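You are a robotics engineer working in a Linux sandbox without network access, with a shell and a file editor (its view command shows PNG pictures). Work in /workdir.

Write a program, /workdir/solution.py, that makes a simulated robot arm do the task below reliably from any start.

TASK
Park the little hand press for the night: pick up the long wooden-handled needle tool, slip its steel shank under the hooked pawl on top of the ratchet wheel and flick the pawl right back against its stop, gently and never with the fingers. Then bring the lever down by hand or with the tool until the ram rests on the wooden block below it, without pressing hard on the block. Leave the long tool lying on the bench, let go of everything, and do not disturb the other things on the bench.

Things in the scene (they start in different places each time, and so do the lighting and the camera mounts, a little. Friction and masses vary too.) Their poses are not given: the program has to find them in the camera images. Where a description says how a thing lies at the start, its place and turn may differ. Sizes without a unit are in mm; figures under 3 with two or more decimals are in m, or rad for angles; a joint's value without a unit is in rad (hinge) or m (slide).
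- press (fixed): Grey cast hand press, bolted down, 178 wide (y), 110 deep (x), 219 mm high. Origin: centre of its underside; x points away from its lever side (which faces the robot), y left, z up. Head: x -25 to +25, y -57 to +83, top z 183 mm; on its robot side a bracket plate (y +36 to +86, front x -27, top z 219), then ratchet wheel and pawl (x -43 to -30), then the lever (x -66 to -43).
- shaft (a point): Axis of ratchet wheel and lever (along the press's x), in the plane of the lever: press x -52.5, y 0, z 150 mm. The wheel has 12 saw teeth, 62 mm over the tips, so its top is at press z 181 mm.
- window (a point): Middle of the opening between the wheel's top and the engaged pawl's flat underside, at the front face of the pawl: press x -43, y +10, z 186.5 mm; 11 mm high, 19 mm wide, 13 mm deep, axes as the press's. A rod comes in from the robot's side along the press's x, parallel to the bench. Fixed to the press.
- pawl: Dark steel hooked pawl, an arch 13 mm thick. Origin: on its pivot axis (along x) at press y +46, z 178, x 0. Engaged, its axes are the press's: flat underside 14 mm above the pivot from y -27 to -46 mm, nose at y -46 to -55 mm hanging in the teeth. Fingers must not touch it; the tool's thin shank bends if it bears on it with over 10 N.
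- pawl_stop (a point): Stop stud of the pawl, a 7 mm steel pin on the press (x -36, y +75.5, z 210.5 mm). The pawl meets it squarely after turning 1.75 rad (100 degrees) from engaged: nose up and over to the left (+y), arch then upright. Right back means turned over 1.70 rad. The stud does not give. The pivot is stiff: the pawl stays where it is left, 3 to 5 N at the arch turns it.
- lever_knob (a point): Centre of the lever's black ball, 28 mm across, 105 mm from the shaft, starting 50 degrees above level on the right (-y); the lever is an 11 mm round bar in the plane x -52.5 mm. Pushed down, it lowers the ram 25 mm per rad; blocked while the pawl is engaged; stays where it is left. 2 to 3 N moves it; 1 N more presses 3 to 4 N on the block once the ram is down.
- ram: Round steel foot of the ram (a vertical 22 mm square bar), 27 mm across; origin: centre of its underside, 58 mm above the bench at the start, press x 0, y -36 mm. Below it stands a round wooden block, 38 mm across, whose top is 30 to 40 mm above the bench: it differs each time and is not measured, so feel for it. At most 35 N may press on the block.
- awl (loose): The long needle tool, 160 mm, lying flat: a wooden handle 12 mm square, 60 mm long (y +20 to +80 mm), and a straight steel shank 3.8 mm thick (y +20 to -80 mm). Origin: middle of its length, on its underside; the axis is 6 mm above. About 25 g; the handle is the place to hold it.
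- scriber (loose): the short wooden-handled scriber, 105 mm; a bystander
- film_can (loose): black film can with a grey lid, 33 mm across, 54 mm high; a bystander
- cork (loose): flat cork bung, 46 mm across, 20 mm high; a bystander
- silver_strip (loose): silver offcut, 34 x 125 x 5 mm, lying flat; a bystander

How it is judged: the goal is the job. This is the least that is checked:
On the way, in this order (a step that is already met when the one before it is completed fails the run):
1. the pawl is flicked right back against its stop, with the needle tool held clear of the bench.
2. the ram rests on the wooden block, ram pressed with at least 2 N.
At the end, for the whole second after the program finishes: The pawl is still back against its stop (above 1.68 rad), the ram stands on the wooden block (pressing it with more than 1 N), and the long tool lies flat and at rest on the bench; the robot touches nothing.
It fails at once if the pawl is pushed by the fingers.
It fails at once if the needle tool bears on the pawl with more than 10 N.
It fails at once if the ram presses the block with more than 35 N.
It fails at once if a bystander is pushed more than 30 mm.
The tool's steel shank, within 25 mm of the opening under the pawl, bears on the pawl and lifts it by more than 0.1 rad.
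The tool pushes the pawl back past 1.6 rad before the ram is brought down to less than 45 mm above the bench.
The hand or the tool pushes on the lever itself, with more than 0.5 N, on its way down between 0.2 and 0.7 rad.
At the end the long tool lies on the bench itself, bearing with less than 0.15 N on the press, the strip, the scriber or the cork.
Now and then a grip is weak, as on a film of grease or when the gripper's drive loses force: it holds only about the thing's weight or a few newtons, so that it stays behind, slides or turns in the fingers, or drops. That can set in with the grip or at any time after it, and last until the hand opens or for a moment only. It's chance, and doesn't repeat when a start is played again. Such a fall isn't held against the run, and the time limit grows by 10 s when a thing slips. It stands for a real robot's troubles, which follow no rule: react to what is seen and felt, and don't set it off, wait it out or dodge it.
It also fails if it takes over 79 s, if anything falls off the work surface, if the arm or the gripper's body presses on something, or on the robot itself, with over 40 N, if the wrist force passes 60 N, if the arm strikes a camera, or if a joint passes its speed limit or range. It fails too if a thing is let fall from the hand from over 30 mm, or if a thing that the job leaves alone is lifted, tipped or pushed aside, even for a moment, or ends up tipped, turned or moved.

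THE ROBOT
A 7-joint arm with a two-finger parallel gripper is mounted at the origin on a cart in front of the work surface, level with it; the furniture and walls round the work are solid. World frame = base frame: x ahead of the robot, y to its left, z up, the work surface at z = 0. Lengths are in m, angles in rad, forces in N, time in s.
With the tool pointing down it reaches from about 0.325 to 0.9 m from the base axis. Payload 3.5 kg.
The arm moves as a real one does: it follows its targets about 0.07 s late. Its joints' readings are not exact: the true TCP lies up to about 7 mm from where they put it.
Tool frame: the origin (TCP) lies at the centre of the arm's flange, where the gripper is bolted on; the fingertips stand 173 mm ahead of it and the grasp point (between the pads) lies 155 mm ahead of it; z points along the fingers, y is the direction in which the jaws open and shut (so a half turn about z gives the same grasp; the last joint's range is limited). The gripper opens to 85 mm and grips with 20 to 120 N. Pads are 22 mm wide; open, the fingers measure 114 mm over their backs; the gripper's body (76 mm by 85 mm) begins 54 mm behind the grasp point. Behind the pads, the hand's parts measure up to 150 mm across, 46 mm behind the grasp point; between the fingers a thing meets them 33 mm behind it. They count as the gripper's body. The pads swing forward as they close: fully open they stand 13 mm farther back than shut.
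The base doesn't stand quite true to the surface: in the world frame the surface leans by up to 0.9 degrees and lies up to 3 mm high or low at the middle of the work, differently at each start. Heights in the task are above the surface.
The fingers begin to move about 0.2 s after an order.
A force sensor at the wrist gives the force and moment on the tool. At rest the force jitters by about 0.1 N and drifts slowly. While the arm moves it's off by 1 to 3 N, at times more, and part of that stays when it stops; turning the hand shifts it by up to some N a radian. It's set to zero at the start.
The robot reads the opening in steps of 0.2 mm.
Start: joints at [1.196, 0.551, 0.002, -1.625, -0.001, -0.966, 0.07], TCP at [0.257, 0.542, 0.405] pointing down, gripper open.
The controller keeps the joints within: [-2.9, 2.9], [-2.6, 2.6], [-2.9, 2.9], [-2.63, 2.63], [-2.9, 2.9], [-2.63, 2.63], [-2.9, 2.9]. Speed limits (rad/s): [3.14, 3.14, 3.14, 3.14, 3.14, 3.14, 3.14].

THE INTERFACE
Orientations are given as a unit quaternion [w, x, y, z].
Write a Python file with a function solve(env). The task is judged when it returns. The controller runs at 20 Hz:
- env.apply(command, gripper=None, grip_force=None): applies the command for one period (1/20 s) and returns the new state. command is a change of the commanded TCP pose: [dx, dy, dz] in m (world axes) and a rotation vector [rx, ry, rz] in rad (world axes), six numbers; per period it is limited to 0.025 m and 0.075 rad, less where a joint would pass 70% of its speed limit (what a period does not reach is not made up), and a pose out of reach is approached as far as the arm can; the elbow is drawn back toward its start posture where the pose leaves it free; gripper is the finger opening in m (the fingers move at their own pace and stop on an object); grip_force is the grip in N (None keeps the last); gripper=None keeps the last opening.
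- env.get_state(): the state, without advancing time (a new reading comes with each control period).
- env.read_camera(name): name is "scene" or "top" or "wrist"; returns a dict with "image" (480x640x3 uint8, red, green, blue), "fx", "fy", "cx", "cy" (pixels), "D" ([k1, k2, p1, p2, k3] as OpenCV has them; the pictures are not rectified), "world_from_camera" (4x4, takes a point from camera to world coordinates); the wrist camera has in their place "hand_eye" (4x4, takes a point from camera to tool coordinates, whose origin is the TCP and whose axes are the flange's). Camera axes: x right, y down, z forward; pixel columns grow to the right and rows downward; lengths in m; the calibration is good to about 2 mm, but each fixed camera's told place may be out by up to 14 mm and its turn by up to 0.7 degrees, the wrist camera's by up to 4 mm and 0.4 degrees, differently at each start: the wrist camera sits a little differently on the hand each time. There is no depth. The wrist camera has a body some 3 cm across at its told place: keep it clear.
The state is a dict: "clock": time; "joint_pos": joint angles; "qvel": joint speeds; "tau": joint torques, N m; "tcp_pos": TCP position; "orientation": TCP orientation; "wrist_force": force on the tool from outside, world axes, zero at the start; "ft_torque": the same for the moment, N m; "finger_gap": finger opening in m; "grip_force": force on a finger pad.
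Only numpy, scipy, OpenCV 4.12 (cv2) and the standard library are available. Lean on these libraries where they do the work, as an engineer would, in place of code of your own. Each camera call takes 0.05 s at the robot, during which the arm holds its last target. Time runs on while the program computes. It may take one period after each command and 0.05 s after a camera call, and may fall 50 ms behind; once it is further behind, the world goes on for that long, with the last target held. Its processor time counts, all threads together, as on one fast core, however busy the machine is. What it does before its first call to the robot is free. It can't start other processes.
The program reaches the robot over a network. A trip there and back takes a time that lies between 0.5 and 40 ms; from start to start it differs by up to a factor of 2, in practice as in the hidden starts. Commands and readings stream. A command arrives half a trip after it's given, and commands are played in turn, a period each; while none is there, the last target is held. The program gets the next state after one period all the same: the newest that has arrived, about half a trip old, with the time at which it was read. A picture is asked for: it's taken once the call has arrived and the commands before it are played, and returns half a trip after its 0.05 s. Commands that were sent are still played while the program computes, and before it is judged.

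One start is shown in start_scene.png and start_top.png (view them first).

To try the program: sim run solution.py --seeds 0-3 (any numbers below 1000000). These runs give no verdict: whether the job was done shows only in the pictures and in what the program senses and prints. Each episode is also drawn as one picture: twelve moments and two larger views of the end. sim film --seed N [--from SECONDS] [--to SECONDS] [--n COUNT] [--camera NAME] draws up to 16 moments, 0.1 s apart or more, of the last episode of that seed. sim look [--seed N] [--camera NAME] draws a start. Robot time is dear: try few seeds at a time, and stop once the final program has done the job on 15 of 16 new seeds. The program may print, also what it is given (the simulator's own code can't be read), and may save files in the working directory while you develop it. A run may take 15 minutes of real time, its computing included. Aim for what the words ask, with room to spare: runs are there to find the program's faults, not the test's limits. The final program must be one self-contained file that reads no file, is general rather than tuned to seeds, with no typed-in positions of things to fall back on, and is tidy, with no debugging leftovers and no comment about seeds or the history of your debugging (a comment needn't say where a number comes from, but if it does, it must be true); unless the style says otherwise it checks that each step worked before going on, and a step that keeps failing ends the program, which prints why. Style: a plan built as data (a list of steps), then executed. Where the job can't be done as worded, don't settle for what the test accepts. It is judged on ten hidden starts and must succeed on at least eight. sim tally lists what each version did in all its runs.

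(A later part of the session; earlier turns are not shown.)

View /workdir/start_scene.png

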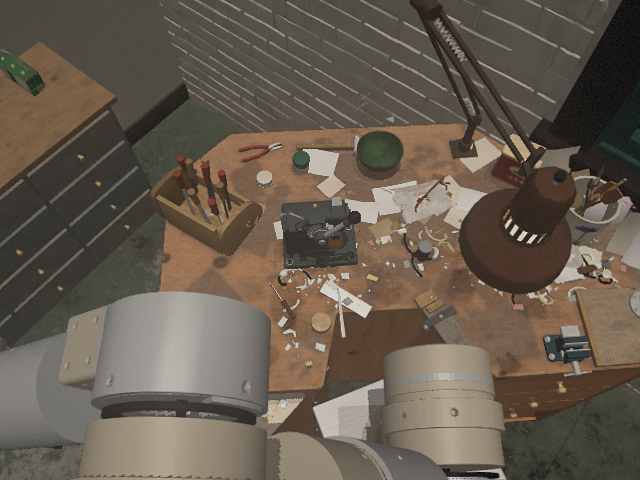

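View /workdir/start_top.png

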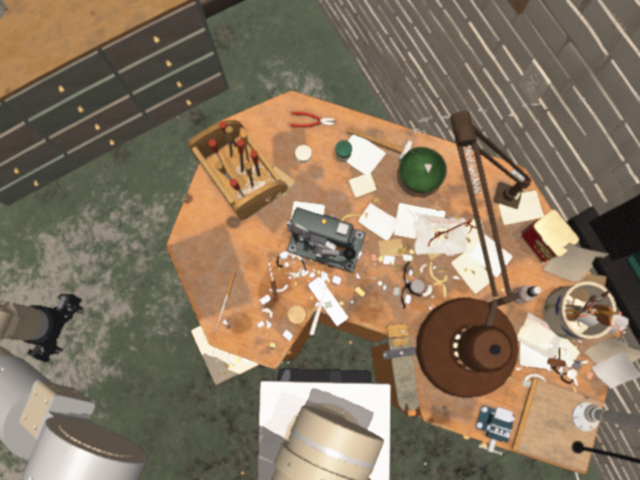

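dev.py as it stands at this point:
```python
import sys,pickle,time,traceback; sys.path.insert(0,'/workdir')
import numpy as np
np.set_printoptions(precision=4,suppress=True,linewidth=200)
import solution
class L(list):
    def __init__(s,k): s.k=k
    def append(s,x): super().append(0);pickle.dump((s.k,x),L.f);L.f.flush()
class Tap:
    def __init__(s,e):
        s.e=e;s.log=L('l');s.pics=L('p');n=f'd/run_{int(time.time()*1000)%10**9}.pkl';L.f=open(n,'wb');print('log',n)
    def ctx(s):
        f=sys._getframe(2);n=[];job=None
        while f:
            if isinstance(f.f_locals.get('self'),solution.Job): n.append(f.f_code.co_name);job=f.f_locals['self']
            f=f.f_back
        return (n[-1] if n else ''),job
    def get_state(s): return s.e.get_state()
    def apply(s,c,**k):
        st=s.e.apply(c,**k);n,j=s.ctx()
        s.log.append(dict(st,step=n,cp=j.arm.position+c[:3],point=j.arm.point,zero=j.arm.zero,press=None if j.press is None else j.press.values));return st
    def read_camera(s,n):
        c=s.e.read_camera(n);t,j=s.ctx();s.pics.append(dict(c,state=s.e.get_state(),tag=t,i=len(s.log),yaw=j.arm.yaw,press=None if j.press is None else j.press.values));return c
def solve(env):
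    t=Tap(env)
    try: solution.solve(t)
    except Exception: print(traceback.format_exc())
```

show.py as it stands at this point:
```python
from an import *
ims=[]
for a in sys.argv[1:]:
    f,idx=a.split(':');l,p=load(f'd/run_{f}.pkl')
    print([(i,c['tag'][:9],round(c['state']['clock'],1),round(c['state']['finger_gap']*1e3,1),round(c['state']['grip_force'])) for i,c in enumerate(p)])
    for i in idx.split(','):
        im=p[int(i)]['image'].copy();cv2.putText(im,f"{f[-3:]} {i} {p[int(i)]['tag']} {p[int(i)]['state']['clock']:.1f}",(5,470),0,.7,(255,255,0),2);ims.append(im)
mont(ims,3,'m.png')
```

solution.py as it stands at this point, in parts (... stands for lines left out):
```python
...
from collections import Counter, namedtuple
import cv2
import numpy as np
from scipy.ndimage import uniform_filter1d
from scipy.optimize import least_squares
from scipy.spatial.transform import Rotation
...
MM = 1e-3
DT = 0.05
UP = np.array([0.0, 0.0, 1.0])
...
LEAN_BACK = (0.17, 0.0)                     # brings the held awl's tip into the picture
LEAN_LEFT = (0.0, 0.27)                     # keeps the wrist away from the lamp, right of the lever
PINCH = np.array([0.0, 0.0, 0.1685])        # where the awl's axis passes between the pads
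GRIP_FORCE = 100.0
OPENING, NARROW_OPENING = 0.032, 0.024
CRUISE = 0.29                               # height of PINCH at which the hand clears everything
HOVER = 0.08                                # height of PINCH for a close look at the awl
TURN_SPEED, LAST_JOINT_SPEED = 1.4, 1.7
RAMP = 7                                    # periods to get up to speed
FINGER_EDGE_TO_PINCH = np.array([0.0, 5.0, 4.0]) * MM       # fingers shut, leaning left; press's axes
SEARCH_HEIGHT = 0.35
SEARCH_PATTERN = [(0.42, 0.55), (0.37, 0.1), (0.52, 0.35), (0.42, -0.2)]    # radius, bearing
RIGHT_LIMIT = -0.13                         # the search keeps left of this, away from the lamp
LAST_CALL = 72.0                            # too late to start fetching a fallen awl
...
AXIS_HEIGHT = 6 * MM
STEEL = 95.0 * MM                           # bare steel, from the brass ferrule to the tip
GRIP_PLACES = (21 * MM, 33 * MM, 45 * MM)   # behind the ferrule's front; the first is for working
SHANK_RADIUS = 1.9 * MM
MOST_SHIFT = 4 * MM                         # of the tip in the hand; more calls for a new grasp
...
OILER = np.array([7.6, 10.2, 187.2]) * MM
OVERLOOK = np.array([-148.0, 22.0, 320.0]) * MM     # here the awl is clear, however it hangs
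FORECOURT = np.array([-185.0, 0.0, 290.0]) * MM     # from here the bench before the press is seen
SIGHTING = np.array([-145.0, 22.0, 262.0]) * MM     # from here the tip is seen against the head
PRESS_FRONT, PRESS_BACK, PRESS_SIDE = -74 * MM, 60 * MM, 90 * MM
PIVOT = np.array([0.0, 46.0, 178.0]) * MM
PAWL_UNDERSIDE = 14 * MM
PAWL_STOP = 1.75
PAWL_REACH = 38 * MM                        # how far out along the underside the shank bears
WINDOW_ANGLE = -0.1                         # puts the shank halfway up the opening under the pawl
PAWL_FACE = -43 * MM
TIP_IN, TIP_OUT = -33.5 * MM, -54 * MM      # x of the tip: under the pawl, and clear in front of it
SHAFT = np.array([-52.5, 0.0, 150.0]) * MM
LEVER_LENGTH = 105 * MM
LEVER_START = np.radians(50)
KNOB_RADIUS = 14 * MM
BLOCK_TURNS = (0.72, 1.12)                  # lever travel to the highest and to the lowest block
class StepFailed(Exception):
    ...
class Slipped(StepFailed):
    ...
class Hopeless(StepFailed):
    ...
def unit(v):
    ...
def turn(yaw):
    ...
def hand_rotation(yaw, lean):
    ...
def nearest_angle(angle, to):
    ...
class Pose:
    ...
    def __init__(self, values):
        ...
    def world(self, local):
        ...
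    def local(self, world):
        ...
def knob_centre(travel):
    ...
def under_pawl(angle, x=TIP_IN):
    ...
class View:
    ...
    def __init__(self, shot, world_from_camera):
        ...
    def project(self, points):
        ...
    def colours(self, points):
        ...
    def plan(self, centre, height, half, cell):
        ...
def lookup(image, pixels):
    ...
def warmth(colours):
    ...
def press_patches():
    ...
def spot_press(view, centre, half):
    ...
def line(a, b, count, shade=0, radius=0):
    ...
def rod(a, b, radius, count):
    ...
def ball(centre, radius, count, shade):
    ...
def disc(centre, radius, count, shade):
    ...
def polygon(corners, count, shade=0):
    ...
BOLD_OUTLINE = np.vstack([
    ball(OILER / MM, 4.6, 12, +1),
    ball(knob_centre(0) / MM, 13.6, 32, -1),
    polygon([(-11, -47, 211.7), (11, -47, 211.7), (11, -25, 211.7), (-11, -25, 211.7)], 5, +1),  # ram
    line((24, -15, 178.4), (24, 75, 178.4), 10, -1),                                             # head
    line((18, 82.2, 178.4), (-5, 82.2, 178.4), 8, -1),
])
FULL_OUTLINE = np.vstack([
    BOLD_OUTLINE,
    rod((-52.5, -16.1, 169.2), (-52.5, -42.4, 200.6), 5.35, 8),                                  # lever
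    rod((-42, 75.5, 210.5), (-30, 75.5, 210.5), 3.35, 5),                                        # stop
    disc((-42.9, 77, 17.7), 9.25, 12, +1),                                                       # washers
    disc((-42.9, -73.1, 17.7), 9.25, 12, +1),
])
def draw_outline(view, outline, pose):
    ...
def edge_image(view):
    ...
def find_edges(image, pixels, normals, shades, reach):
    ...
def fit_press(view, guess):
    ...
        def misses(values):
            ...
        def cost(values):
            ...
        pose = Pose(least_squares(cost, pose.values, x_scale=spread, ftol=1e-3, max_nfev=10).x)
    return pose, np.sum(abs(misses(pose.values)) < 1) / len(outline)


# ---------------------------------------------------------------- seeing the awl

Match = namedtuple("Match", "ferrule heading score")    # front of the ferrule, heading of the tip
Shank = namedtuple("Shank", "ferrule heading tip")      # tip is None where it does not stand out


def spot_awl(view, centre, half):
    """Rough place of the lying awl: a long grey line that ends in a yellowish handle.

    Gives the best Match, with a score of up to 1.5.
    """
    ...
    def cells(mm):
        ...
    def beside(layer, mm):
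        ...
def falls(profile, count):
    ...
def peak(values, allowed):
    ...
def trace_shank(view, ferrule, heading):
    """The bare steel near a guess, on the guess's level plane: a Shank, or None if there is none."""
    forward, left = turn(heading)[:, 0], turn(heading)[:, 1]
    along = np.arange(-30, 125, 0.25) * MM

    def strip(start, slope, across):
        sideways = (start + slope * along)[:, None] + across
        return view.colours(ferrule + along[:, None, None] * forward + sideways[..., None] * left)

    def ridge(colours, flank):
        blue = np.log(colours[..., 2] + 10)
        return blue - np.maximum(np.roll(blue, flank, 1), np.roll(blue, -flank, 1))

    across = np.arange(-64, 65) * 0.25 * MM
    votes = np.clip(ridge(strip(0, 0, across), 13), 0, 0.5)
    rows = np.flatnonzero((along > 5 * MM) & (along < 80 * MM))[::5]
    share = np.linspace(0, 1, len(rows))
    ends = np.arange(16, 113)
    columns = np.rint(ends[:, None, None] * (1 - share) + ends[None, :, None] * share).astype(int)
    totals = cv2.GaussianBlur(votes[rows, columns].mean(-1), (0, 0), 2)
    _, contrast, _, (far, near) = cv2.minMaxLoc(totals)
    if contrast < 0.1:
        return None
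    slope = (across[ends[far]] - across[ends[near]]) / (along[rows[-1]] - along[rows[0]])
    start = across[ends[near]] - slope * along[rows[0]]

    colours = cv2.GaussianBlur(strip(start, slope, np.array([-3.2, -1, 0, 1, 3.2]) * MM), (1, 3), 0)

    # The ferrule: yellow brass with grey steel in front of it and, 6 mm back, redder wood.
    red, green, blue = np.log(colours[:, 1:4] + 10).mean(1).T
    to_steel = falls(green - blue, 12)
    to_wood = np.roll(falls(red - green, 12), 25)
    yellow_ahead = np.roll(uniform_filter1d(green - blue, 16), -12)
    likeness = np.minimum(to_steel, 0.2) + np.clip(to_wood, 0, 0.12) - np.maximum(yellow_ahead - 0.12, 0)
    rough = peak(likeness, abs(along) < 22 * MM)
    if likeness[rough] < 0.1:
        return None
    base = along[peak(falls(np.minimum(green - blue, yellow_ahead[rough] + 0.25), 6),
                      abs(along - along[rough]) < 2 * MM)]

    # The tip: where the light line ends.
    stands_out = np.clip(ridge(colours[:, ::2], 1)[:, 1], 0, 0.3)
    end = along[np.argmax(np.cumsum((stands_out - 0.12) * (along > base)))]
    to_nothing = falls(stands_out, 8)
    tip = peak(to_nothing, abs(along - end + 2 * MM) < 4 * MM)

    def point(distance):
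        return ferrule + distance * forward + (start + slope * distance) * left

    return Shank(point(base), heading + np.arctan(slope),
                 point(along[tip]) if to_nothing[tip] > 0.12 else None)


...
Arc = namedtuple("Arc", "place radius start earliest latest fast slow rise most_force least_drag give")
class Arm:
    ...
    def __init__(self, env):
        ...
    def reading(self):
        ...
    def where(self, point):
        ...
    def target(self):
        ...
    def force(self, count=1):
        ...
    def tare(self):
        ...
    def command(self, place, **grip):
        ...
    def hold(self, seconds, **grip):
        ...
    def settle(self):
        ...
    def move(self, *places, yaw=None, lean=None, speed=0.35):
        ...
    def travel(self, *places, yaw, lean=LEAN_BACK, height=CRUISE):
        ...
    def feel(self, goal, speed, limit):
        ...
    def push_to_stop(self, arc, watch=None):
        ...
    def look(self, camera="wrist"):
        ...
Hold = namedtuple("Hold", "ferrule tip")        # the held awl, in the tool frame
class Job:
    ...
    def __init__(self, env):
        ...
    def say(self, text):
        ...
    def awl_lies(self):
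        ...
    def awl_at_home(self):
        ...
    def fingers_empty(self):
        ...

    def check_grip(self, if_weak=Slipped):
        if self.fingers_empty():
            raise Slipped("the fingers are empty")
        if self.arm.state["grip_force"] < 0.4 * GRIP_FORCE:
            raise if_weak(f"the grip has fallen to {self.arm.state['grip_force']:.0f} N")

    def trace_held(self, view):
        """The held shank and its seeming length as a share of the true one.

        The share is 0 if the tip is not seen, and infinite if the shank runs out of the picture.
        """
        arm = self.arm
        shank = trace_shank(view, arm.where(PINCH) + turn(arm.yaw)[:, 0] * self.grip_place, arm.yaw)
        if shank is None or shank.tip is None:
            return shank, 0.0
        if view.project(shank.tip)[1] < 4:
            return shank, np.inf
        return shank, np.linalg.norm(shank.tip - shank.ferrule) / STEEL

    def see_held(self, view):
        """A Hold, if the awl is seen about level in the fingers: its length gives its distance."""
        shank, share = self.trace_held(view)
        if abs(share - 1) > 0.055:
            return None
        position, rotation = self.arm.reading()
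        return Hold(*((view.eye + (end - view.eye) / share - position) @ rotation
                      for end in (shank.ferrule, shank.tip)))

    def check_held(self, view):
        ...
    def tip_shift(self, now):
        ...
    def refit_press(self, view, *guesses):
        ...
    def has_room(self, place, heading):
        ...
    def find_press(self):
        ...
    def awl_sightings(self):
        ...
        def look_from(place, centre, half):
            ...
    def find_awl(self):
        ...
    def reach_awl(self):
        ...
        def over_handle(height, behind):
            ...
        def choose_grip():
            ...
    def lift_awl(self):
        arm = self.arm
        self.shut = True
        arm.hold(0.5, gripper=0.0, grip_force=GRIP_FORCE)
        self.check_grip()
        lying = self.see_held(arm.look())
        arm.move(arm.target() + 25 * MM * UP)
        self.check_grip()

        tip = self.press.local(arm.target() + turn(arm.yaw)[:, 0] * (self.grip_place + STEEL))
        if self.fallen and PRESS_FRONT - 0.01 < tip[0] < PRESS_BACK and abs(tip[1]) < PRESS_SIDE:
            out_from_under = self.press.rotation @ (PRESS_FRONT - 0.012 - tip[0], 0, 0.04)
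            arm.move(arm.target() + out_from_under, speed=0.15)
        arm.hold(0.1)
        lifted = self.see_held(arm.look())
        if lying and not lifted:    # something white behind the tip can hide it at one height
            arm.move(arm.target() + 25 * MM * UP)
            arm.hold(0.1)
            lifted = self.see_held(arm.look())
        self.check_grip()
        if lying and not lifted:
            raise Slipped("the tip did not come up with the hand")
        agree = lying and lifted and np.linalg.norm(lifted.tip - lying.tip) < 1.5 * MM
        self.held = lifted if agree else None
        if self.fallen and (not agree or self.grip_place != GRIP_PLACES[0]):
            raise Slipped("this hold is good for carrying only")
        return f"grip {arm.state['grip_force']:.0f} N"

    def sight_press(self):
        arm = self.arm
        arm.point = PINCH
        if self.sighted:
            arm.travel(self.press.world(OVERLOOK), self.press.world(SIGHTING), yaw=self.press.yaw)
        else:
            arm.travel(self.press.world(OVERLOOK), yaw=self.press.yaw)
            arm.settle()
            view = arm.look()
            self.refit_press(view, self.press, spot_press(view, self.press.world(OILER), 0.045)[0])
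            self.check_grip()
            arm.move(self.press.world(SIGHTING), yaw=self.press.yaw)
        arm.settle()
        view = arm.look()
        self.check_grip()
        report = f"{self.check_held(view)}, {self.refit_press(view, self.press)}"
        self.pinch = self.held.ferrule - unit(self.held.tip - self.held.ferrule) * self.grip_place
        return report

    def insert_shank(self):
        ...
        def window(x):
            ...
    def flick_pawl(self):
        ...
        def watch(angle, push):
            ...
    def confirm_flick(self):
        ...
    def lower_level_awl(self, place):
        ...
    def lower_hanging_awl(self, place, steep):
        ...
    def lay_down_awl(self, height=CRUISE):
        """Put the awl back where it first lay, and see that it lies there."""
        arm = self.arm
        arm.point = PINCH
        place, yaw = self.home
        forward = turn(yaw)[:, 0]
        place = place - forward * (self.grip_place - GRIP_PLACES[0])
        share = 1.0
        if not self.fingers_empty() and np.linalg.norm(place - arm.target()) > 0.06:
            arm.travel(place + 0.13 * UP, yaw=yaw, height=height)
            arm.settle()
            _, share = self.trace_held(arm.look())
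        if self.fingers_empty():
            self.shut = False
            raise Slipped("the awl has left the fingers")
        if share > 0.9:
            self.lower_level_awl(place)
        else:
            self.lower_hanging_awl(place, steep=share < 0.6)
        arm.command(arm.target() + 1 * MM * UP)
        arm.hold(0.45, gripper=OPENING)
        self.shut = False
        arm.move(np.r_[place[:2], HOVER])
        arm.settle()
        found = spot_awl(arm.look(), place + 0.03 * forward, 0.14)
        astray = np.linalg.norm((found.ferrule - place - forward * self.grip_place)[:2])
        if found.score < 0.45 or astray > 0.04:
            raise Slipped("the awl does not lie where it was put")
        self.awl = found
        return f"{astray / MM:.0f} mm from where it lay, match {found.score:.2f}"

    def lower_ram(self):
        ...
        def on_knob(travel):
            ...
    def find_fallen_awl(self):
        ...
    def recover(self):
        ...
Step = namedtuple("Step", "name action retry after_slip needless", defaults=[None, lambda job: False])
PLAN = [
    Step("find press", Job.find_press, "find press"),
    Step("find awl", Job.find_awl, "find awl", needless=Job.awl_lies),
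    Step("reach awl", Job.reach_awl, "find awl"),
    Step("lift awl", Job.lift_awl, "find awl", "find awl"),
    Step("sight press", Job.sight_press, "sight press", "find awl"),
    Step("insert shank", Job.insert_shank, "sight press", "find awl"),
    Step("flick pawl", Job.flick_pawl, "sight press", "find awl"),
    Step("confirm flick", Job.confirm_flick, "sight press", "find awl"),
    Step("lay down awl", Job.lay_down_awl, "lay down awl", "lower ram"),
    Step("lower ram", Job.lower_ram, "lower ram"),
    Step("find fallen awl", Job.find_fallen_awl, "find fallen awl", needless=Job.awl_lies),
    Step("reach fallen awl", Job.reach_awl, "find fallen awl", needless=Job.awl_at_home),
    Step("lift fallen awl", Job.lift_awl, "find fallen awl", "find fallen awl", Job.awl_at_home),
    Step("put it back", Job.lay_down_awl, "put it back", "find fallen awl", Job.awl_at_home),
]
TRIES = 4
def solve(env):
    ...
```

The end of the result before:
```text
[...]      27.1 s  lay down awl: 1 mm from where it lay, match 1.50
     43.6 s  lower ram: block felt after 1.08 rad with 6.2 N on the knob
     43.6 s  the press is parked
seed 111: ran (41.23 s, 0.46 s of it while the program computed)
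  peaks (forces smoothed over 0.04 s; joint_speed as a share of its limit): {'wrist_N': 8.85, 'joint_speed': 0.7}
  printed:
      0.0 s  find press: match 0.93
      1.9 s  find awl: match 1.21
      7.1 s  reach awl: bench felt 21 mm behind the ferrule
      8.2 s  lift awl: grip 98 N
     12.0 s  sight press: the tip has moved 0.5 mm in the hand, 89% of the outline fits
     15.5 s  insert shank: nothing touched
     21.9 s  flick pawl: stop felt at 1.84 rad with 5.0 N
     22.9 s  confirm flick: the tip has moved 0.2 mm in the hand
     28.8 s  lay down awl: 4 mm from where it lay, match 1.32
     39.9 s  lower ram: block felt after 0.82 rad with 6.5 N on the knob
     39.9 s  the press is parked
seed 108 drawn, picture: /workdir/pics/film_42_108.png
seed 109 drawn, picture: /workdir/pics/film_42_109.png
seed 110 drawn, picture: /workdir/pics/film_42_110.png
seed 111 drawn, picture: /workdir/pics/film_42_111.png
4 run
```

```bash
cd /workdir && sim film --seed 108 --from 7.6 --to 8.8 --n 6 --camera wrist; sim run solution.py --seeds 112-115
```

```text
picture: /workdir/pics/part_3_108.png
seed 112: ran (38.27 s, 0.33 s of it while the program computed)
  peaks (forces smoothed over 0.04 s; joint_speed as a share of its limit): {'wrist_N': 15.17, 'joint_speed': 0.33}
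  printed:
      0.0 s  find press: match 0.98
      1.9 s  find awl: match 1.50
      7.1 s  reach awl: bench felt 21 mm behind the ferrule
      8.2 s  lift awl: grip 98 N
     11.2 s  sight press: the tip has moved 0.5 mm in the hand, 93% of the outline fits
     14.7 s  insert shank: nothing touched
     21.0 s  flick pawl: stop felt at 1.83 rad with 5.0 N
     22.0 s  confirm flick: the tip has moved 0.2 mm in the hand
     27.2 s  lay down awl: 2 mm from where it lay, match 1.50
     37.0 s  lower ram: block felt after 0.79 rad with 6.6 N on the knob
     37.0 s  the press is parked
seed 113: ran (48.53 s, 0.47 s of it while the program computed)
  peaks (forces smoothed over 0.04 s; joint_speed as a share of its limit): {'wrist_N': 16.32, 'joint_speed': 0.7}
  printed:
      0.0 s  find press: match 0.92
      1.9 s  find awl: match 1.50
      7.1 s  reach awl: bench felt 21 mm behind the ferrule
      8.1 s  lift awl failed: the fingers are empty
      8.1 s  the awl has left the fingers
      8.9 s  find awl: match 1.50
     12.3 s  reach awl: bench felt 21 mm behind the ferrule
     13.4 s  lift awl: grip 98 N
     17.0 s  sight press: the tip has moved 0.7 mm in the hand, 84% of the outline fits
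     20.5 s  insert shank: nothing touched
     27.0 s  flick pawl: stop felt at 1.85 rad with 5.0 N
     27.9 s  confirm flick: the tip has moved 0.4 mm in the hand
     33.7 s  lay down awl: 4 mm from where it lay, match 1.50
     47.2 s  lower ram: block felt after 0.93 rad with 6.2 N on the knob
     47.2 s  the press is parked
seed 114: ran (40.33 s, 0.5 s of it while the program computed)
  peaks (forces smoothed over 0.04 s; joint_speed as a share of its limit): {'wrist_N': 12.45, 'joint_speed': 0.46}
  printed:
      0.0 s  find press: match 0.92
      1.9 s  find awl: match 1.31
      8.3 s  reach awl: bench felt 21 mm behind the ferrule
     10.0 s  lift awl failed: the tip did not come up with the hand
     13.1 s  laid the awl down: 1 mm from where it lay, match 1.30
     17.0 s  reach awl: bench felt 21 mm behind the ferrule
     18.6 s  lift awl failed: the tip did not come up with the hand
     21.7 s  laid the awl down: 1 mm from where it lay, match 1.26
     25.6 s  reach awl: bench felt 21 mm behind the ferrule
     27.3 s  lift awl failed: the tip did not come up with the hand
     30.3 s  laid the awl down: 1 mm from where it lay, match 1.27
     34.2 s  reach awl: bench felt 21 mm behind the ferrule
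     35.9 s  lift awl failed: the tip did not come up with the hand
     39.0 s  laid the awl down: 1 mm from where it lay, match 1.30
     39.0 s  giving up at 'lift awl': the tip did not come up with the hand
seed 115: ran (43.25 s, 0.33 s of it while the program computed)
  peaks (forces smoothed over 0.04 s; joint_speed as a share of its limit): {'wrist_N': 15.24, 'joint_speed': 0.7}
  printed:
      0.0 s  find press: match 0.96
      1.9 s  find awl: match 1.50
      7.4 s  reach awl: bench felt 21 mm behind the ferrule
      8.5 s  lift awl: grip 98 N
     12.0 s  sight press: the tip has moved 0.5 mm in the hand, 86% of the outline fits
     15.4 s  insert shank: nothing touched
     21.6 s  flick pawl: stop felt at 1.83 rad with 4.7 N
     22.6 s  confirm flick: the tip has moved 0.5 mm in the hand
     29.9 s  lay down awl: 1 mm from where it lay, match 1.49
     41.9 s  lower ram: block felt after 0.87 rad with 7.3 N on the knob
     41.9 s  the press is parked
seed 112 drawn, picture: /workdir/pics/film_46_112.png
seed 113 drawn, picture: /workdir/pics/film_46_113.png
seed 114 drawn, picture: /workdir/pics/film_46_114.png
seed 115 drawn, picture: /workdir/pics/film_46_115.png
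4 run
```

View /workdir/pics/part_3_108.png

```bash
cd /workdir && sim run dev.py --seeds 114; cat t8.py an.py
```

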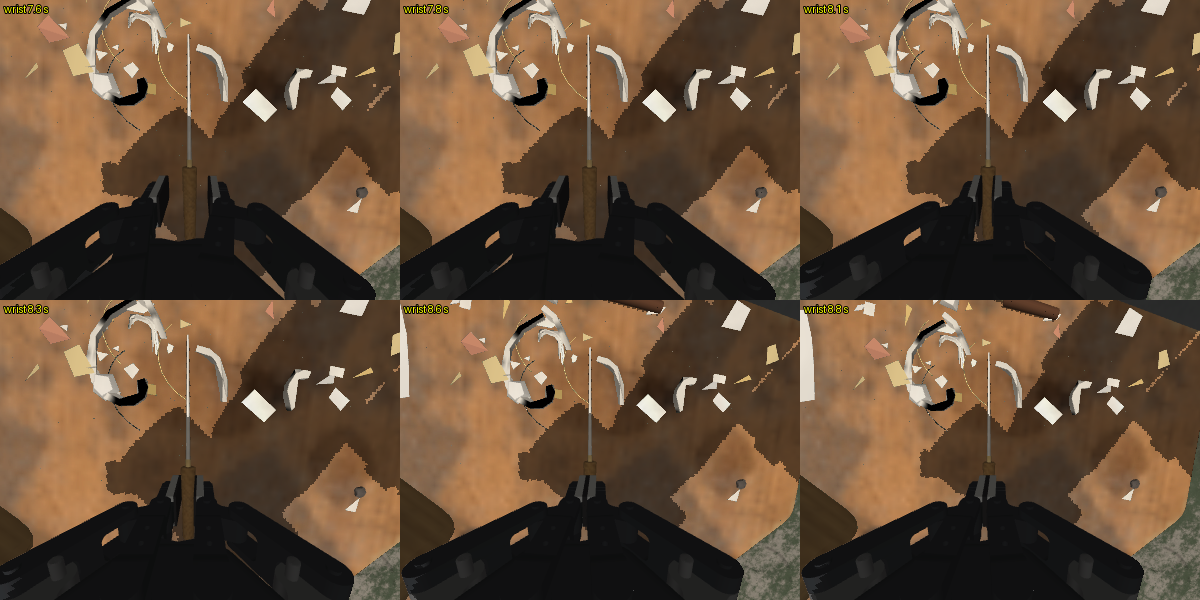

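```text
seed 114: ran (40.33 s, 0.49 s of it while the program computed)
  peaks (forces smoothed over 0.04 s; joint_speed as a share of its limit): {'wrist_N': 12.45, 'joint_speed': 0.46}
  printed:
    log d/run_226789493.pkl
      0.0 s  find press: match 0.92
      1.9 s  find awl: match 1.31
      8.3 s  reach awl: bench felt 21 mm behind the ferrule
     10.0 s  lift awl failed: the tip did not come up with the hand
     13.1 s  laid the awl down: 1 mm from where it lay, match 1.30
     16.9 s  reach awl: bench felt 21 mm behind the ferrule
     18.6 s  lift awl failed: the tip did not come up with the hand
     21.7 s  laid the awl down: 1 mm from where it lay, match 1.30
     25.6 s  reach awl: bench felt 21 mm behind the ferrule
     27.3 s  lift awl failed: the tip did not come up with the hand
     30.3 s  laid the awl down: 1 mm from where it lay, match 1.28
     34.2 s  reach awl: bench felt 21 mm behind the ferrule
     35.9 s  lift awl failed: the tip did not come up with the hand
     39.0 s  laid the awl down: 1 mm from where it lay, match 1.30
     39.0 s  giving up at 'lift awl': the tip did not come up with the hand
seed 114 drawn, picture: /workdir/pics/film_47_114.png
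1 run
from an import *
import glob
for f in sys.argv[1:] or sorted(glob.glob('d/run_?????????.pkl')):
    l,p=load(f);print(f)
    for i,c in enumerate(p):
        if not .006<c['state']['finger_gap']<.013: continue
        v,T=mk(c);yaw=c['yaw'];s=trace_shank(v,T[:3,3]+T[:3,:3]@PINCH+turn(yaw)[:,0]*.021,yaw)
        if s is None: print(i,None);continue
        print(i,c['tag'][:8],v.project(s.ferrule).round(1),None if s.tip is None else (v.project(s.tip).round(1),round(np.linalg.norm(s.tip-s.ferrule)*1e3,1)),round(c['state']['finger_gap']*1e3,1))
import sys,pickle
from t6 import *
from mont import *
def load(f):
    o={'l':[],'p':[]};h=open(f,'rb')
    try:
        while 1: k,x=pickle.load(h);o[k].append(x)
    except EOFError: return o['l'],o['p']
def rows(l,step,ev=1,last=30):
    L=[s for s in l if s['step']==step];T0=L[0]['ft_torque']
    for i,s in enumerate(L):
        if i%ev and i<len(L)-last: continue
        P=Pose(s['press']);R=Rotation.from_quat(s['orientation'],scalar_first=True).as_matrix()
        q=P.local(s['tcp_pos']+R@s['point']);c=P.local(s['cp']+R@s['point'])
        f=(s['wrist_force']-s['zero'])@P.rotation
        d=q-PIVOT;ang=np.arctan2(d[2],-d[1])-np.arctan2(.0121,.038)
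        if step=='lower_ram': d=q-SHAFT-(0,.004,.005);ang=LEVER_START-(np.arctan2(d[2],-d[1])-np.arctan2(14,105))
        print(f"{s['clock']:.2f}",(q*1000).round(1),((c-q)*1000).round(1),f'{ang:.3f}',f.round(1),f'{np.linalg.norm(f):.1f}',((s['ft_torque']-T0)@P.rotation).round(2),round(s['grip_force']))
if __name__=='__main__':
    l,p=load(sys.argv[1])
    rows(l,'insert_shank',6,0);print();rows(l,'flick_pawl',3,45);print();rows(l,'lower_ram',6,65)
    mont([c['image'] for c in p[1:]],3,'m.png')
```

```bash
cd /workdir && python3 t8.py d/run_226789493.pkl; python3 show.py 226789493:3,4,5,6,11,12
```

View /workdir/m.png

```text
d/run_226789493.pkl
4 lift_awl [303.3 259.9] (array([302.2,  33. ]), np.float64(94.0)) 8.6
5 lift_awl [304.6 260. ] None 8.6
6 lift_awl [304.  259.9] (array([300.8,  53. ]), np.float64(85.8)) 8.6
10 lift_awl [303.9 258.8] (array([302.1,  31.7]), np.float64(94.0)) 8.6
11 lift_awl [304.  258.8] (array([301.4,  59.2]), np.float64(82.8)) 8.6
12 lift_awl [303.4 258.8] (array([301.5,  51.8]), np.float64(85.8)) 8.6
16 lift_awl [303.9 258.8] (array([302.7,  32.3]), np.float64(93.8)) 8.6
17 lift_awl [303.9 258.8] (array([301.9,  59.1]), np.float64(82.8)) 8.6
18 lift_awl [304.  258.8] (array([301.5,  63.5]), np.float64(81.0)) 8.6
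22 lift_awl [303.9 258.8] (array([302.8,  32.3]), np.float64(93.8)) 8.6
23 lift_awl [303.9 258.8] (array([302. ,  59.1]), np.float64(82.8)) 8.6
24 lift_awl [304.  258.8] (array([301.6,  62.8]), np.float64(81.3)) 8.6
[(0, 'find_pres', 0.1, 85.4, 0), (1, 'find_awl', 1.9, 85.0, 0), (2, 'reach_awl', 5.2, 32.1, 0), (3, 'reach_awl', 6.0, 32.1, 0), (4, 'lift_awl', 8.9, 8.6, 99), (5, 'lift_awl', 9.4, 8.6, 98), (6, 'lift_awl', 10.0, 8.6, 98), (7, 'recover', 13.1, 32.1, 0), (8, 'reach_awl', 13.8, 32.1, 0), (9, 'reach_awl', 14.7, 32.1, 0), (10, 'lift_awl', 17.5, 8.6, 99), (11, 'lift_awl', 18.1, 8.6, 98), (12, 'lift_awl', 18.6, 8.6, 98), (13, 'recover', 21.7, 32.1, 0), (14, 'reach_awl', 22.5, 32.1, 0), (15, 'reach_awl', 23.3, 32.1, 0), (16, 'lift_awl', 26.1, 8.6, 99), (17, 'lift_awl', 26.7, 8.6, 98), (18, 'lift_awl', 27.3, 8.6, 98), (19, 'recover', 30.3, 32.1, 0), (20, 'reach_awl', 31.1, 32.1, 0), (21, 'reach_awl', 31.9, 32.1, 0), (22, 'lift_awl', 34.8, 8.6, 99), (23, 'lift_awl', 35.3, 8.6, 98), (24, 'lift_awl', 35.9, 8.6, 98), (25, 'recover', 39.0, 32.1, 0)]
```

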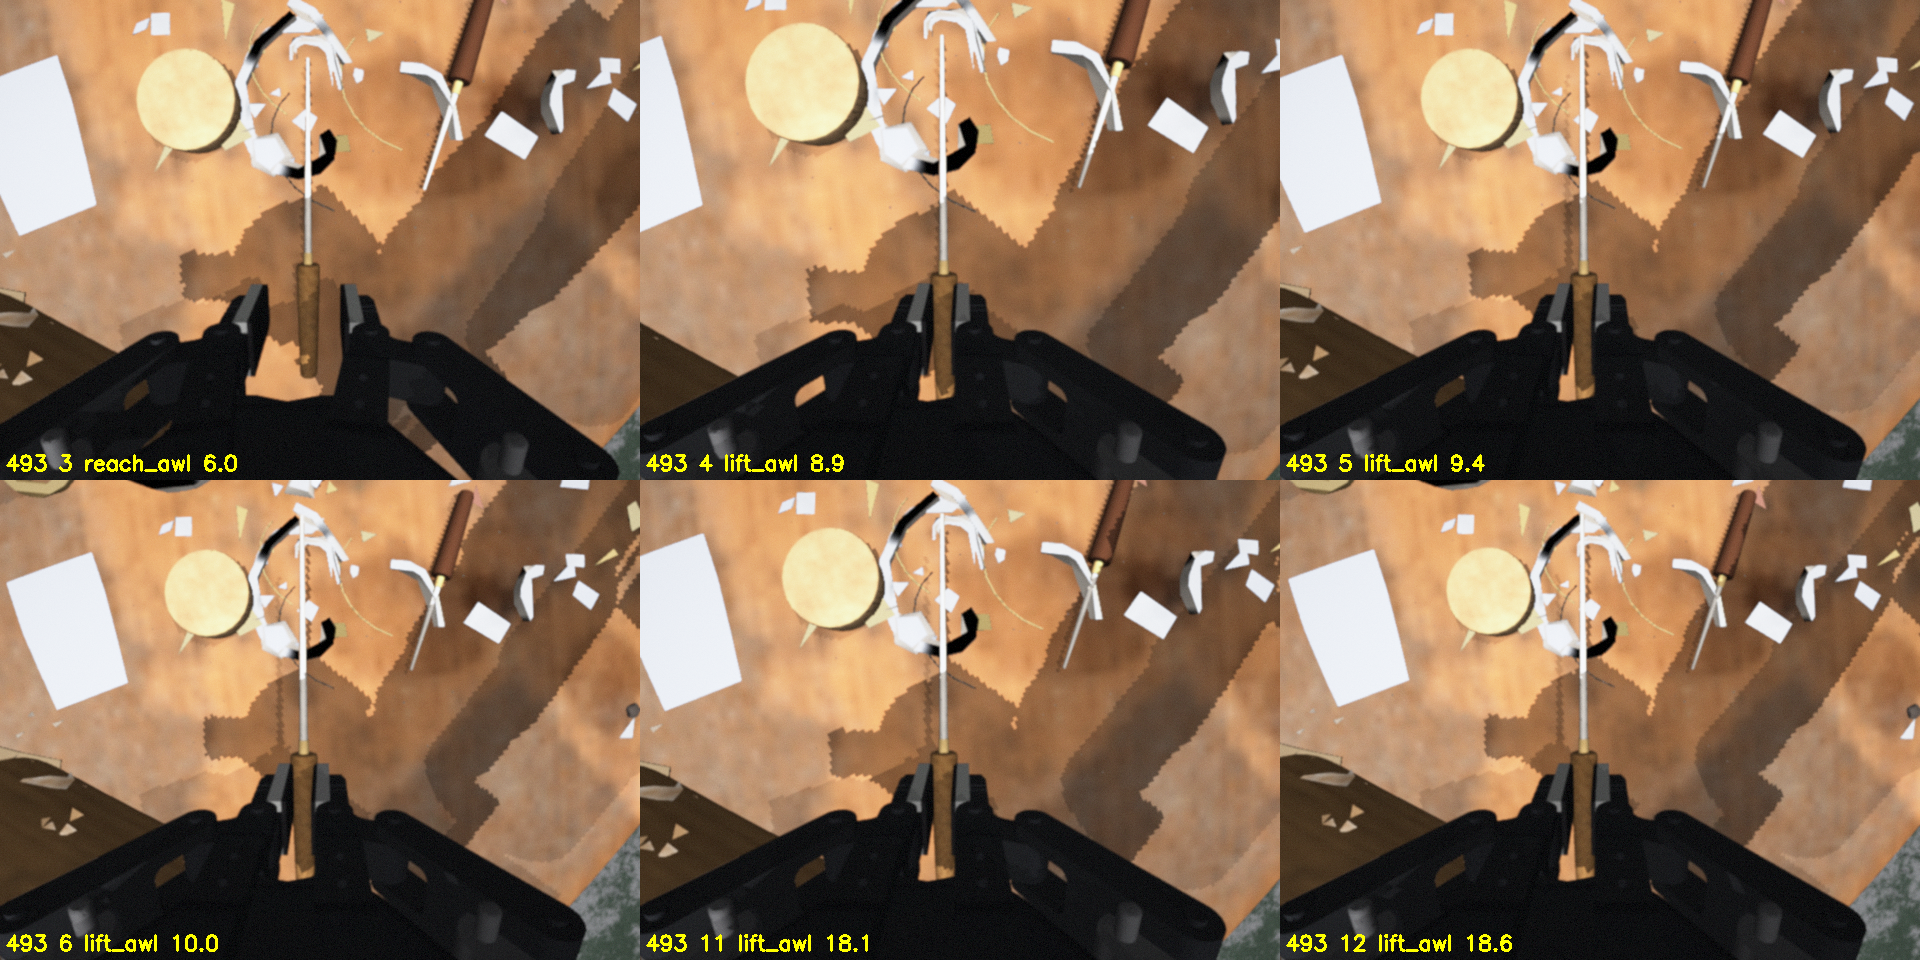

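```bash
cd /workdir && cat > t12.py <<'E'
from an import *
import glob
for f in sorted(glob.glob('d/run_?????????.pkl')):
    try: l,p=load(f)
    except Exception: continue
    lying=None;prev=None
    for i,c in enumerate(p):
        if c['tag']!='lift_awl': lying=None;prev=None;continue
        v,T=mk(c);yaw=c['yaw'];s=trace_shank(v,T[:3,3]+T[:3,:3]@PINCH+turn(yaw)[:,0]*.021,yaw)
        share=0 if s is None or s.tip is None else np.linalg.norm(s.tip-s.ferrule)/STEEL
        if prev is None:
            prev=1
            if abs(share-1)<.055: lying=[(v.eye+(e-v.eye)/share-T[:3,3])@T[:3,:3] for e in (s.ferrule,s.tip)]
            first=True
        else: first=False
        if lying is None: continue
        fe,tip=[T[:3,3]+T[:3,:3]@e for e in lying]
        back=unit(fe-tip);side=unit(np.cross(back,UP))
        def w(a):
            pts=tip+a[:,None,None]*MM*back+np.linspace(-1.5,1.5,7)[:,None]*MM*side
            return warmth(v.colours(pts)).min(1)
        print(f[-7:-4],i,'L' if first else ' ',f'{share:.2f}',w(np.arange(3,12.)).round(2),'beyond',w(-np.arange(4,12.)).round(2))
E
python3 t12.py
```

```text
958 4 L 0.99 [0. 0. 0. 0. 0. 0. 0. 0. 0.] beyond [0.18 0.18 0.19 0.18 0.18 0.19 0.18 0.17]
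958 5   0.99 [0. 0. 0. 0. 0. 0. 0. 0. 0.] beyond [0.17 0.18 0.17 0.18 0.17 0.17 0.17 0.16]
958 20 L 0.99 [-0.01 -0.01 -0.04 -0.04 -0.04 -0.03 -0.04 -0.07 -0.05] beyond [0. 0. 0. 0. 0. 0. 0. 0.]
958 21   0.00 [0.01 0.01 0.01 0.02 0.01 0.02 0.01 0.01 0.01] beyond [0. 0. 0. 0. 0. 0. 0. 0.]
958 22   0.00 [0.01 0.02 0.01 0.02 0.02 0.01 0.01 0.01 0.01] beyond [0. 0. 0. 0. 0. 0. 0. 0.]
958 27 L 0.99 [0. 0. 0. 0. 0. 0. 0. 0. 0.] beyond [0.17 0.18 0.18 0.17 0.17 0.17 0.17 0.18]
958 28   0.99 [0.01 0.   0.   0.   0.   0.   0.   0.   0.  ] beyond [0.18 0.17 0.17 0.17 0.17 0.17 0.16 0.16]
255 4 L 1.01 [0. 0. 0. 0. 0. 0. 0. 0. 0.] beyond [0.19 0.2  0.2  0.2  0.2  0.2  0.19 0.19]
255 5   1.02 [0. 0. 0. 0. 0. 0. 0. 0. 0.] beyond [0.18 0.18 0.18 0.18 0.19 0.18 0.18 0.18]
255 12 L 1.02 [0. 0. 0. 0. 0. 0. 0. 0. 0.] beyond [0.2  0.21 0.2  0.2  0.2  0.2  0.19 0.  ]
255 13   1.02 [0. 0. 0. 0. 0. 0. 0. 0. 0.] beyond [0.18 0.18 0.19 0.18 0.19 0.19 0.18 0.  ]
707 4 L 0.99 [-0. -0. -0. -0. -0. -0. -0. -0. -0.] beyond [0.23 0.23 0.22 0.21 0.2  0.19 0.17 0.16]
707 5   0.98 [-0. -0. -0. -0. -0. -0. -0. -0. -0.] beyond [0.25 0.24 0.25 0.24 0.24 0.24 0.24 0.24]
707 12 L 0.99 [-0. -0. -0. -0. -0. -0. -0. -0. -0.] beyond [0.23 0.23 0.21 0.18 0.17 0.16 0.15 0.15]
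707 13   0.98 [-0. -0. -0. -0. -0. -0. -0. -0. -0.] beyond [0.24 0.24 0.24 0.24 0.24 0.25 0.24 0.24]
707 19 L 0.99 [-0. -0. -0. -0. -0. -0. -0. -0. -0.] beyond [0.23 0.23 0.23 0.21 0.21 0.2  0.18 0.17]
707 20   0.98 [-0. -0. -0. -0. -0. -0. -0. -0. -0.] beyond [0.26 0.25 0.25 0.25 0.25 0.24 0.24 0.24]
707 26 L 0.99 [-0. -0. -0. -0. -0. -0. -0. -0. -0.] beyond [0.23 0.23 0.23 0.23 0.22 0.21 0.19 0.17]
707 30 L 0.99 [-0. -0. -0. -0. -0. -0. -0. -0. -0.] beyond [0.23 0.23 0.22 0.22 0.2  0.18 0.17 0.16]
707 31   0.98 [-0. -0. -0. -0. -0. -0. -0. -0. -0.] beyond [0.24 0.24 0.25 0.24 0.25 0.24 0.24 0.24]
291 10 L 1.00 [0. 0. 0. 0. 0. 0. 0. 0. 0.] beyond [0.2  0.2  0.19 0.2  0.19 0.2  0.2  0.2 ]
291 11   1.00 [0. 0. 0. 0. 0. 0. 0. 0. 0.] beyond [0.21 0.2  0.2  0.2  0.2  0.2  0.2  0.21]
291 12   1.00 [0.   0.   0.   0.   0.01 0.   0.   0.   0.  ] beyond [0.19 0.19 0.19 0.19 0.18 0.18 0.17 0.18]
447 4 L 1.02 [-0. -0. -0. -0. -0. -0. -0. -0. -0.] beyond [0.11 0.11 0.12 0.12 0.13 0.14 0.   0.  ]
447 8 L 1.02 [-0. -0. -0. -0. -0. -0. -0. -0. -0.] beyond [0.11 0.11 0.12 0.13 0.14 0.   0.   0.  ]
447 9   1.02 [-0. -0. -0. -0. -0. -0. -0. -0. -0.] beyond [0.15 0.15 0.15 0.15 0.14 0.   0.   0.  ]
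447 20 L 1.02 [-0. -0. -0. -0. -0. -0. -0. -0. -0.] beyond [0.12 0.12 0.13 0.14 0.14 0.14 0.   0.  ]
447 21   1.02 [-0. -0. -0. -0. -0. -0. -0. -0. -0.] beyond [0.15 0.15 0.14 0.14 0.14 0.14 0.   0.  ]
107 4 L 0.99 [-0. -0. -0. -0. -0. -0. -0. -0. -0.] beyond [0.23 0.23 0.22 0.21 0.2  0.19 0.18 0.16]
107 5   0.98 [-0. -0. -0. -0. -0. -0. -0. -0. -0.] beyond [0.24 0.24 0.25 0.24 0.25 0.24 0.24 0.24]
107 13 L 0.95 [-0. -0. -0. -0. -0. -0. -0. -0. -0.] beyond [0.21 0.21 0.2  0.21 0.21 0.21 0.2  0.21]
107 17 L 0.95 [-0. -0. -0. -0.  0.  0. -0. -0. -0.] beyond [0.21 0.2  0.21 0.2  0.2  0.2  0.19 0.2 ]
107 18   0.95 [ 0. -0. -0. -0.  0.  0. -0. -0. -0.] beyond [0.22 0.21 0.2  0.2  0.19 0.19 0.2  0.2 ]
294 4 L 1.00 [0. 0. 0. 0. 0. 0. 0. 0. 0.] beyond [0.2  0.2  0.2  0.19 0.2  0.2  0.2  0.2 ]
294 8 L 1.00 [0. 0. 0. 0. 0. 0. 0. 0. 0.] beyond [0.19 0.2  0.2  0.19 0.2  0.2  0.19 0.2 ]
294 9   1.00 [0. 0. 0. 0. 0. 0. 0. 0. 0.] beyond [0.2 0.2 0.2 0.2 0.2 0.2 0.2 0.2]
294 26 L 1.00 [0. 0. 0. 0. 0. 0. 0. 0. 0.] beyond [0.2  0.2  0.2  0.2  0.2  0.2  0.2  0.18]
294 27   1.00 [0.   0.   0.   0.   0.01 0.   0.   0.   0.  ] beyond [0.21 0.21 0.2  0.2  0.2  0.21 0.2  0.19]
122 4 L 1.01 [0. 0. 0. 0. 0. 0. 0. 0. 0.] beyond [0.22 0.22 0.22 0.21 0.21 0.21 0.21 0.  ]
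122 5   1.01 [0. 0. 0. 0. 0. 0. 0. 0. 0.] beyond [0.2  0.19 0.19 0.18 0.18 0.18 0.18 0.  ]
122 15 L 0.98 [ 0.01  0.01  0.   -0.   -0.01 -0.01 -0.01 -0.02 -0.01] beyond [0.01 0.   0.01 0.01 0.01 0.01 0.02 0.01]
122 16   0.94 [0.01 0.02 0.01 0.01 0.01 0.01 0.02 0.01 0.01] beyond [0.02 0.01 0.02 0.01 0.02 0.01 0.01 0.01]
122 17   0.85 [0.01 0.01 0.01 0.01 0.01 0.01 0.01 0.01 0.01] beyond [ 0.01  0.01  0.01  0.   -0.    0.    0.    0.  ]
122 22 L 1.01 [0. 0. 0. 0. 0. 0. 0. 0. 0.] beyond [0.22 0.22 0.22 0.22 0.22 0.21 0.21 0.  ]
122 23   1.01 [0. 0. 0. 0. 0. 0. 0. 0. 0.] beyond [0.19 0.2  0.19 0.19 0.19 0.18 0.18 0.  ]
325 16 L 0.99 [0.01 0.01 0.01 0.01 0.01 0.01 0.01 0.01 0.01] beyond [0.22 0.22 0.23 0.23 0.23 0.24 0.24 0.24]
325 17   0.99 [0.01 0.01 0.01 0.01 0.01 0.01 0.01 0.01 0.01] beyond [0.24 0.25 0.24 0.23 0.24 0.24 0.24 0.23]
493 4 L 0.99 [-0. -0. -0. -0. -0. -0. -0. -0. -0.] beyond [ 0.21  0.13 -0.01  0.    0.01 -0.    0.05  0.08]
493 5   0.00 [-0. -0. -0. -0. -0. -0. -0. -0. -0.] beyond [-0.01 -0.01 -0.01  0.01  0.01 -0.01 -0.01 -0.01]
493 6   0.90 [-0.   -0.   -0.01 -0.01 -0.01 -0.   -0.   -0.   -0.  ] beyond [ 0.03  0.2   0.22  0.08  0.02  0.01 -0.01 -0.01]
493 10 L 0.99 [-0. -0. -0. -0. -0. -0. -0. -0. -0.] beyond [ 0.2   0.01 -0.01  0.01  0.01 -0.    0.08  0.03]
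493 11   0.87 [-0.01 -0.01 -0.   -0.   -0.   -0.   -0.   -0.   -0.  ] beyond [-0.01 -0.01 -0.    0.02  0.01 -0.01 -0.01 -0.01]
493 12   0.90 [-0.   -0.01 -0.01 -0.01 -0.01 -0.01 -0.   -0.   -0.  ] beyond [-0.    0.16  0.21  0.13  0.03  0.02 -0.01 -0.01]
493 16 L 0.99 [-0. -0. -0. -0. -0. -0. -0. -0. -0.] beyond [ 0.13 -0.   -0.01  0.01  0.    0.    0.12 -0.  ]
493 17   0.87 [-0.01 -0.   -0.   -0.   -0.   -0.   -0.   -0.01 -0.  ] beyond [-0.01 -0.01 -0.    0.02  0.01 -0.01 -0.01 -0.01]
493 18   0.85 [-0.   -0.01 -0.01 -0.01 -0.01 -0.01 -0.   -0.   -0.  ] beyond [ 0.01  0.19  0.21  0.11  0.03  0.02 -0.01 -0.01]
493 22 L 0.99 [-0. -0. -0. -0. -0. -0. -0. -0. -0.] beyond [ 0.17  0.01 -0.01  0.01  0.    0.    0.09  0.03]
493 23   0.87 [-0.01 -0.   -0.   -0.   -0.   -0.   -0.   -0.   -0.  ] beyond [-0.01 -0.01 -0.01  0.02  0.02 -0.01 -0.01 -0.01]
493 24   0.86 [-0.   -0.01 -0.01 -0.01 -0.01 -0.   -0.   -0.   -0.  ] beyond [ 0.    0.16  0.21  0.14  0.03  0.02 -0.01 -0.01]
```

```bash
cd /workdir && cp solution.py v3.py && python3 - <<'E'
s=open('solution.py').read()
def r(a,b):
    global s
    assert s.count(a)==1,a
    s=s.replace(a,b)
r('''Shank = namedtuple("Shank", "ferrule heading tip")      # tip is None where it does not stand out
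''','''
# tip is None where it does not stand out. White litter can hide the end of the steel, bare bench
# cannot: longest is the distance from the ferrule to where the bench shows.
Shank = namedtuple("Shank", "ferrule heading tip longest")
''')
r('''    tip = peak(to_nothing, abs(along - end + 2 * MM) < 4 * MM)
''','''    tip = peak(to_nothing, abs(along - end + 2 * MM) < 4 * MM)
    bench = (uniform_filter1d(warmth(colours[:, 1:4]).min(1), 12) > 0.09) & (along > base + 20 * MM)
''')
r('''point(along[tip]) if to_nothing[tip] > 0.12 else None)
''','''point(along[tip]) if to_nothing[tip] > 0.12 else None,
                 along[bench].min(initial=along[-1]) - base)
''')
a=s.index('    def trace_held');b=s.index('        position, rotation = self.arm.reading()\n        return Hold')
s=s[:a]+'''    def trace_held(self, view):
        """The shank, taken as level with the pads: it seems shorter the more its tip hangs."""
        arm = self.arm
        return trace_shank(view, arm.where(PINCH) + turn(arm.yaw)[:, 0] * self.grip_place, arm.yaw)

    def see_held(self, view):
        """A Hold, if the awl is seen about level in the fingers: its length gives its distance."""
        shank = self.trace_held(view)
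        if shank is None or shank.tip is None or view.project(shank.tip)[1] < 4:
            return None
        share = np.linalg.norm(shank.tip - shank.ferrule) / STEEL
        if abs(share - 1) > 0.055:
            return None
'''+s[b:]
r('''        lifted = self.see_held(arm.look())
        if lying and not lifted:    # something white behind the tip can hide it at one height
            arm.move(arm.target() + 25 * MM * UP)
            arm.hold(0.1)
            lifted = self.see_held(arm.look())
        self.check_grip()
        if lying and not lifted:
            raise Slipped("the tip did not come up with the hand")
''','''        view = arm.look()
        self.check_grip()
        shank, lifted = self.trace_held(view), self.see_held(view)
        if shank and not lifted and shank.longest < 0.92 * STEEL:
            raise Slipped("the tip did not come up with the hand")
''')
r('''            _, share = self.trace_held(arm.look())
''','''            shank = self.trace_held(arm.look())
            share = shank.longest / STEEL if shank else 0.0
''')
open('solution.py','w').write(s)
E
cat > t13.py <<'E'
from an import *
import glob
for f in sorted(glob.glob('d/run_?????????.pkl')):
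    try: l,p=load(f)
    except Exception: continue
    o=''
    for i,c in enumerate(p):
        if not .006<c['state']['finger_gap']<.013 or c['tag'][:4] not in('lift','lay_','reco'): continue
        v,T=mk(c);yaw=c['yaw'];s=trace_shank(v,T[:3,3]+T[:3,:3]@PINCH+turn(yaw)[:,0]*.021,yaw)
        share=0 if s is None or s.tip is None else np.linalg.norm(s.tip-s.ferrule)/STEEL
        o+=f" {i}{c['tag'][:2]}:"+('None' if s is None else f"{share:.2f}/{s.longest/STEEL:.2f}")
    print(f[-13:-4],o)
E
head -5 t6.py; python3 t13.py
```

```text
from solution import *
import pickle,time
np.set_printoptions(precision=4,suppress=True,linewidth=200)
def mk(c):
    T=np.eye(4);T[:3,:3]=Rotation.from_quat(c['state']['orientation'],scalar_first=True).as_matrix();T[:3,3]=c['state']['tcp_pos'];return View(c,T@c['hand_eye']),T
225101129 
225101256 
225101389 
225101435 
225383824  9la:1.01/1.33
225383867  9la:0.98/0.98
225384181  10re:1.02/1.02
225384317  10re:1.00/1.01
225454884  9la:1.01/1.02
225454933  9la:1.00/1.01
225455386  9la:0.98/0.98
225455395  9la:1.00/1.01
225537689 
225684958  4li:0.99/0.99 5li:0.99/0.99 13li:0.69/1.16 20li:0.99/1.18 21li:None 22li:None 23re:0.99/1.18 27li:0.99/0.99 28li:0.99/0.99 31la:0.99/0.99
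225835255  4li:1.01/1.01 5li:1.02/1.02 8re:1.02/1.32 12li:1.02/1.02 13li:1.02/1.01 16la:1.00/1.32
225893707  4li:0.99/0.98 5li:0.98/0.98 8re:0.97/1.00 12li:0.99/0.98 13li:0.98/0.98 15re:0.97/1.00 19li:0.99/0.98 20li:0.98/0.98 22re:0.98/1.00 26li:0.99/0.98 30li:0.99/0.98 31li:0.98/0.98 33re:0.98/1.00
225980291  10li:1.00/1.00 11li:1.00/0.99 12li:1.00/1.00 19li:None 20li:None 21re:None
226116447  4li:1.02/1.03 8li:1.02/1.03 9li:1.02/1.02 14li:1.12/1.31 15li:1.12/1.31 16re:1.12/1.31 20li:1.02/1.03 21li:1.02/1.03 24la:1.02/1.02
226192107  4li:0.99/0.98 5li:0.98/0.98 13li:0.95/0.95 17li:0.95/0.95 18li:0.95/0.95 19la:0.95/0.98
226263294  4li:1.00/1.00 8li:1.00/1.00 9li:1.00/1.00 16li:None 20li:None 21li:None 22re:0.92/1.11 26li:1.00/1.00 27li:1.00/1.00 30la:1.00/1.00
226395122  4li:1.01/1.00 5li:1.01/1.00 8re:None 15li:0.98/1.31 16li:0.94/1.31 17li:0.85/1.31 18re:0.99/0.99 22li:1.01/1.00 23li:1.01/1.01 26la:1.01/1.01
226395325  4li:0.87/1.31 5li:0.79/1.00 10li:0.93/1.31 11li:0.93/1.31 12re:0.99/0.93 16li:0.99/0.98 17li:0.99/0.98 19re:0.98/0.97 23li:0.89/1.09 24li:0.83/0.98 27la:1.00/1.31
226789493  4li:0.99/0.99 5li:0.00/1.32 6li:0.90/1.04 10li:0.99/0.99 11li:0.87/1.32 12li:0.90/1.04 16li:0.99/0.98 17li:0.87/1.32 18li:0.85/1.03 22li:0.99/0.99 23li:0.87/1.32 24li:0.86/1.03
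```

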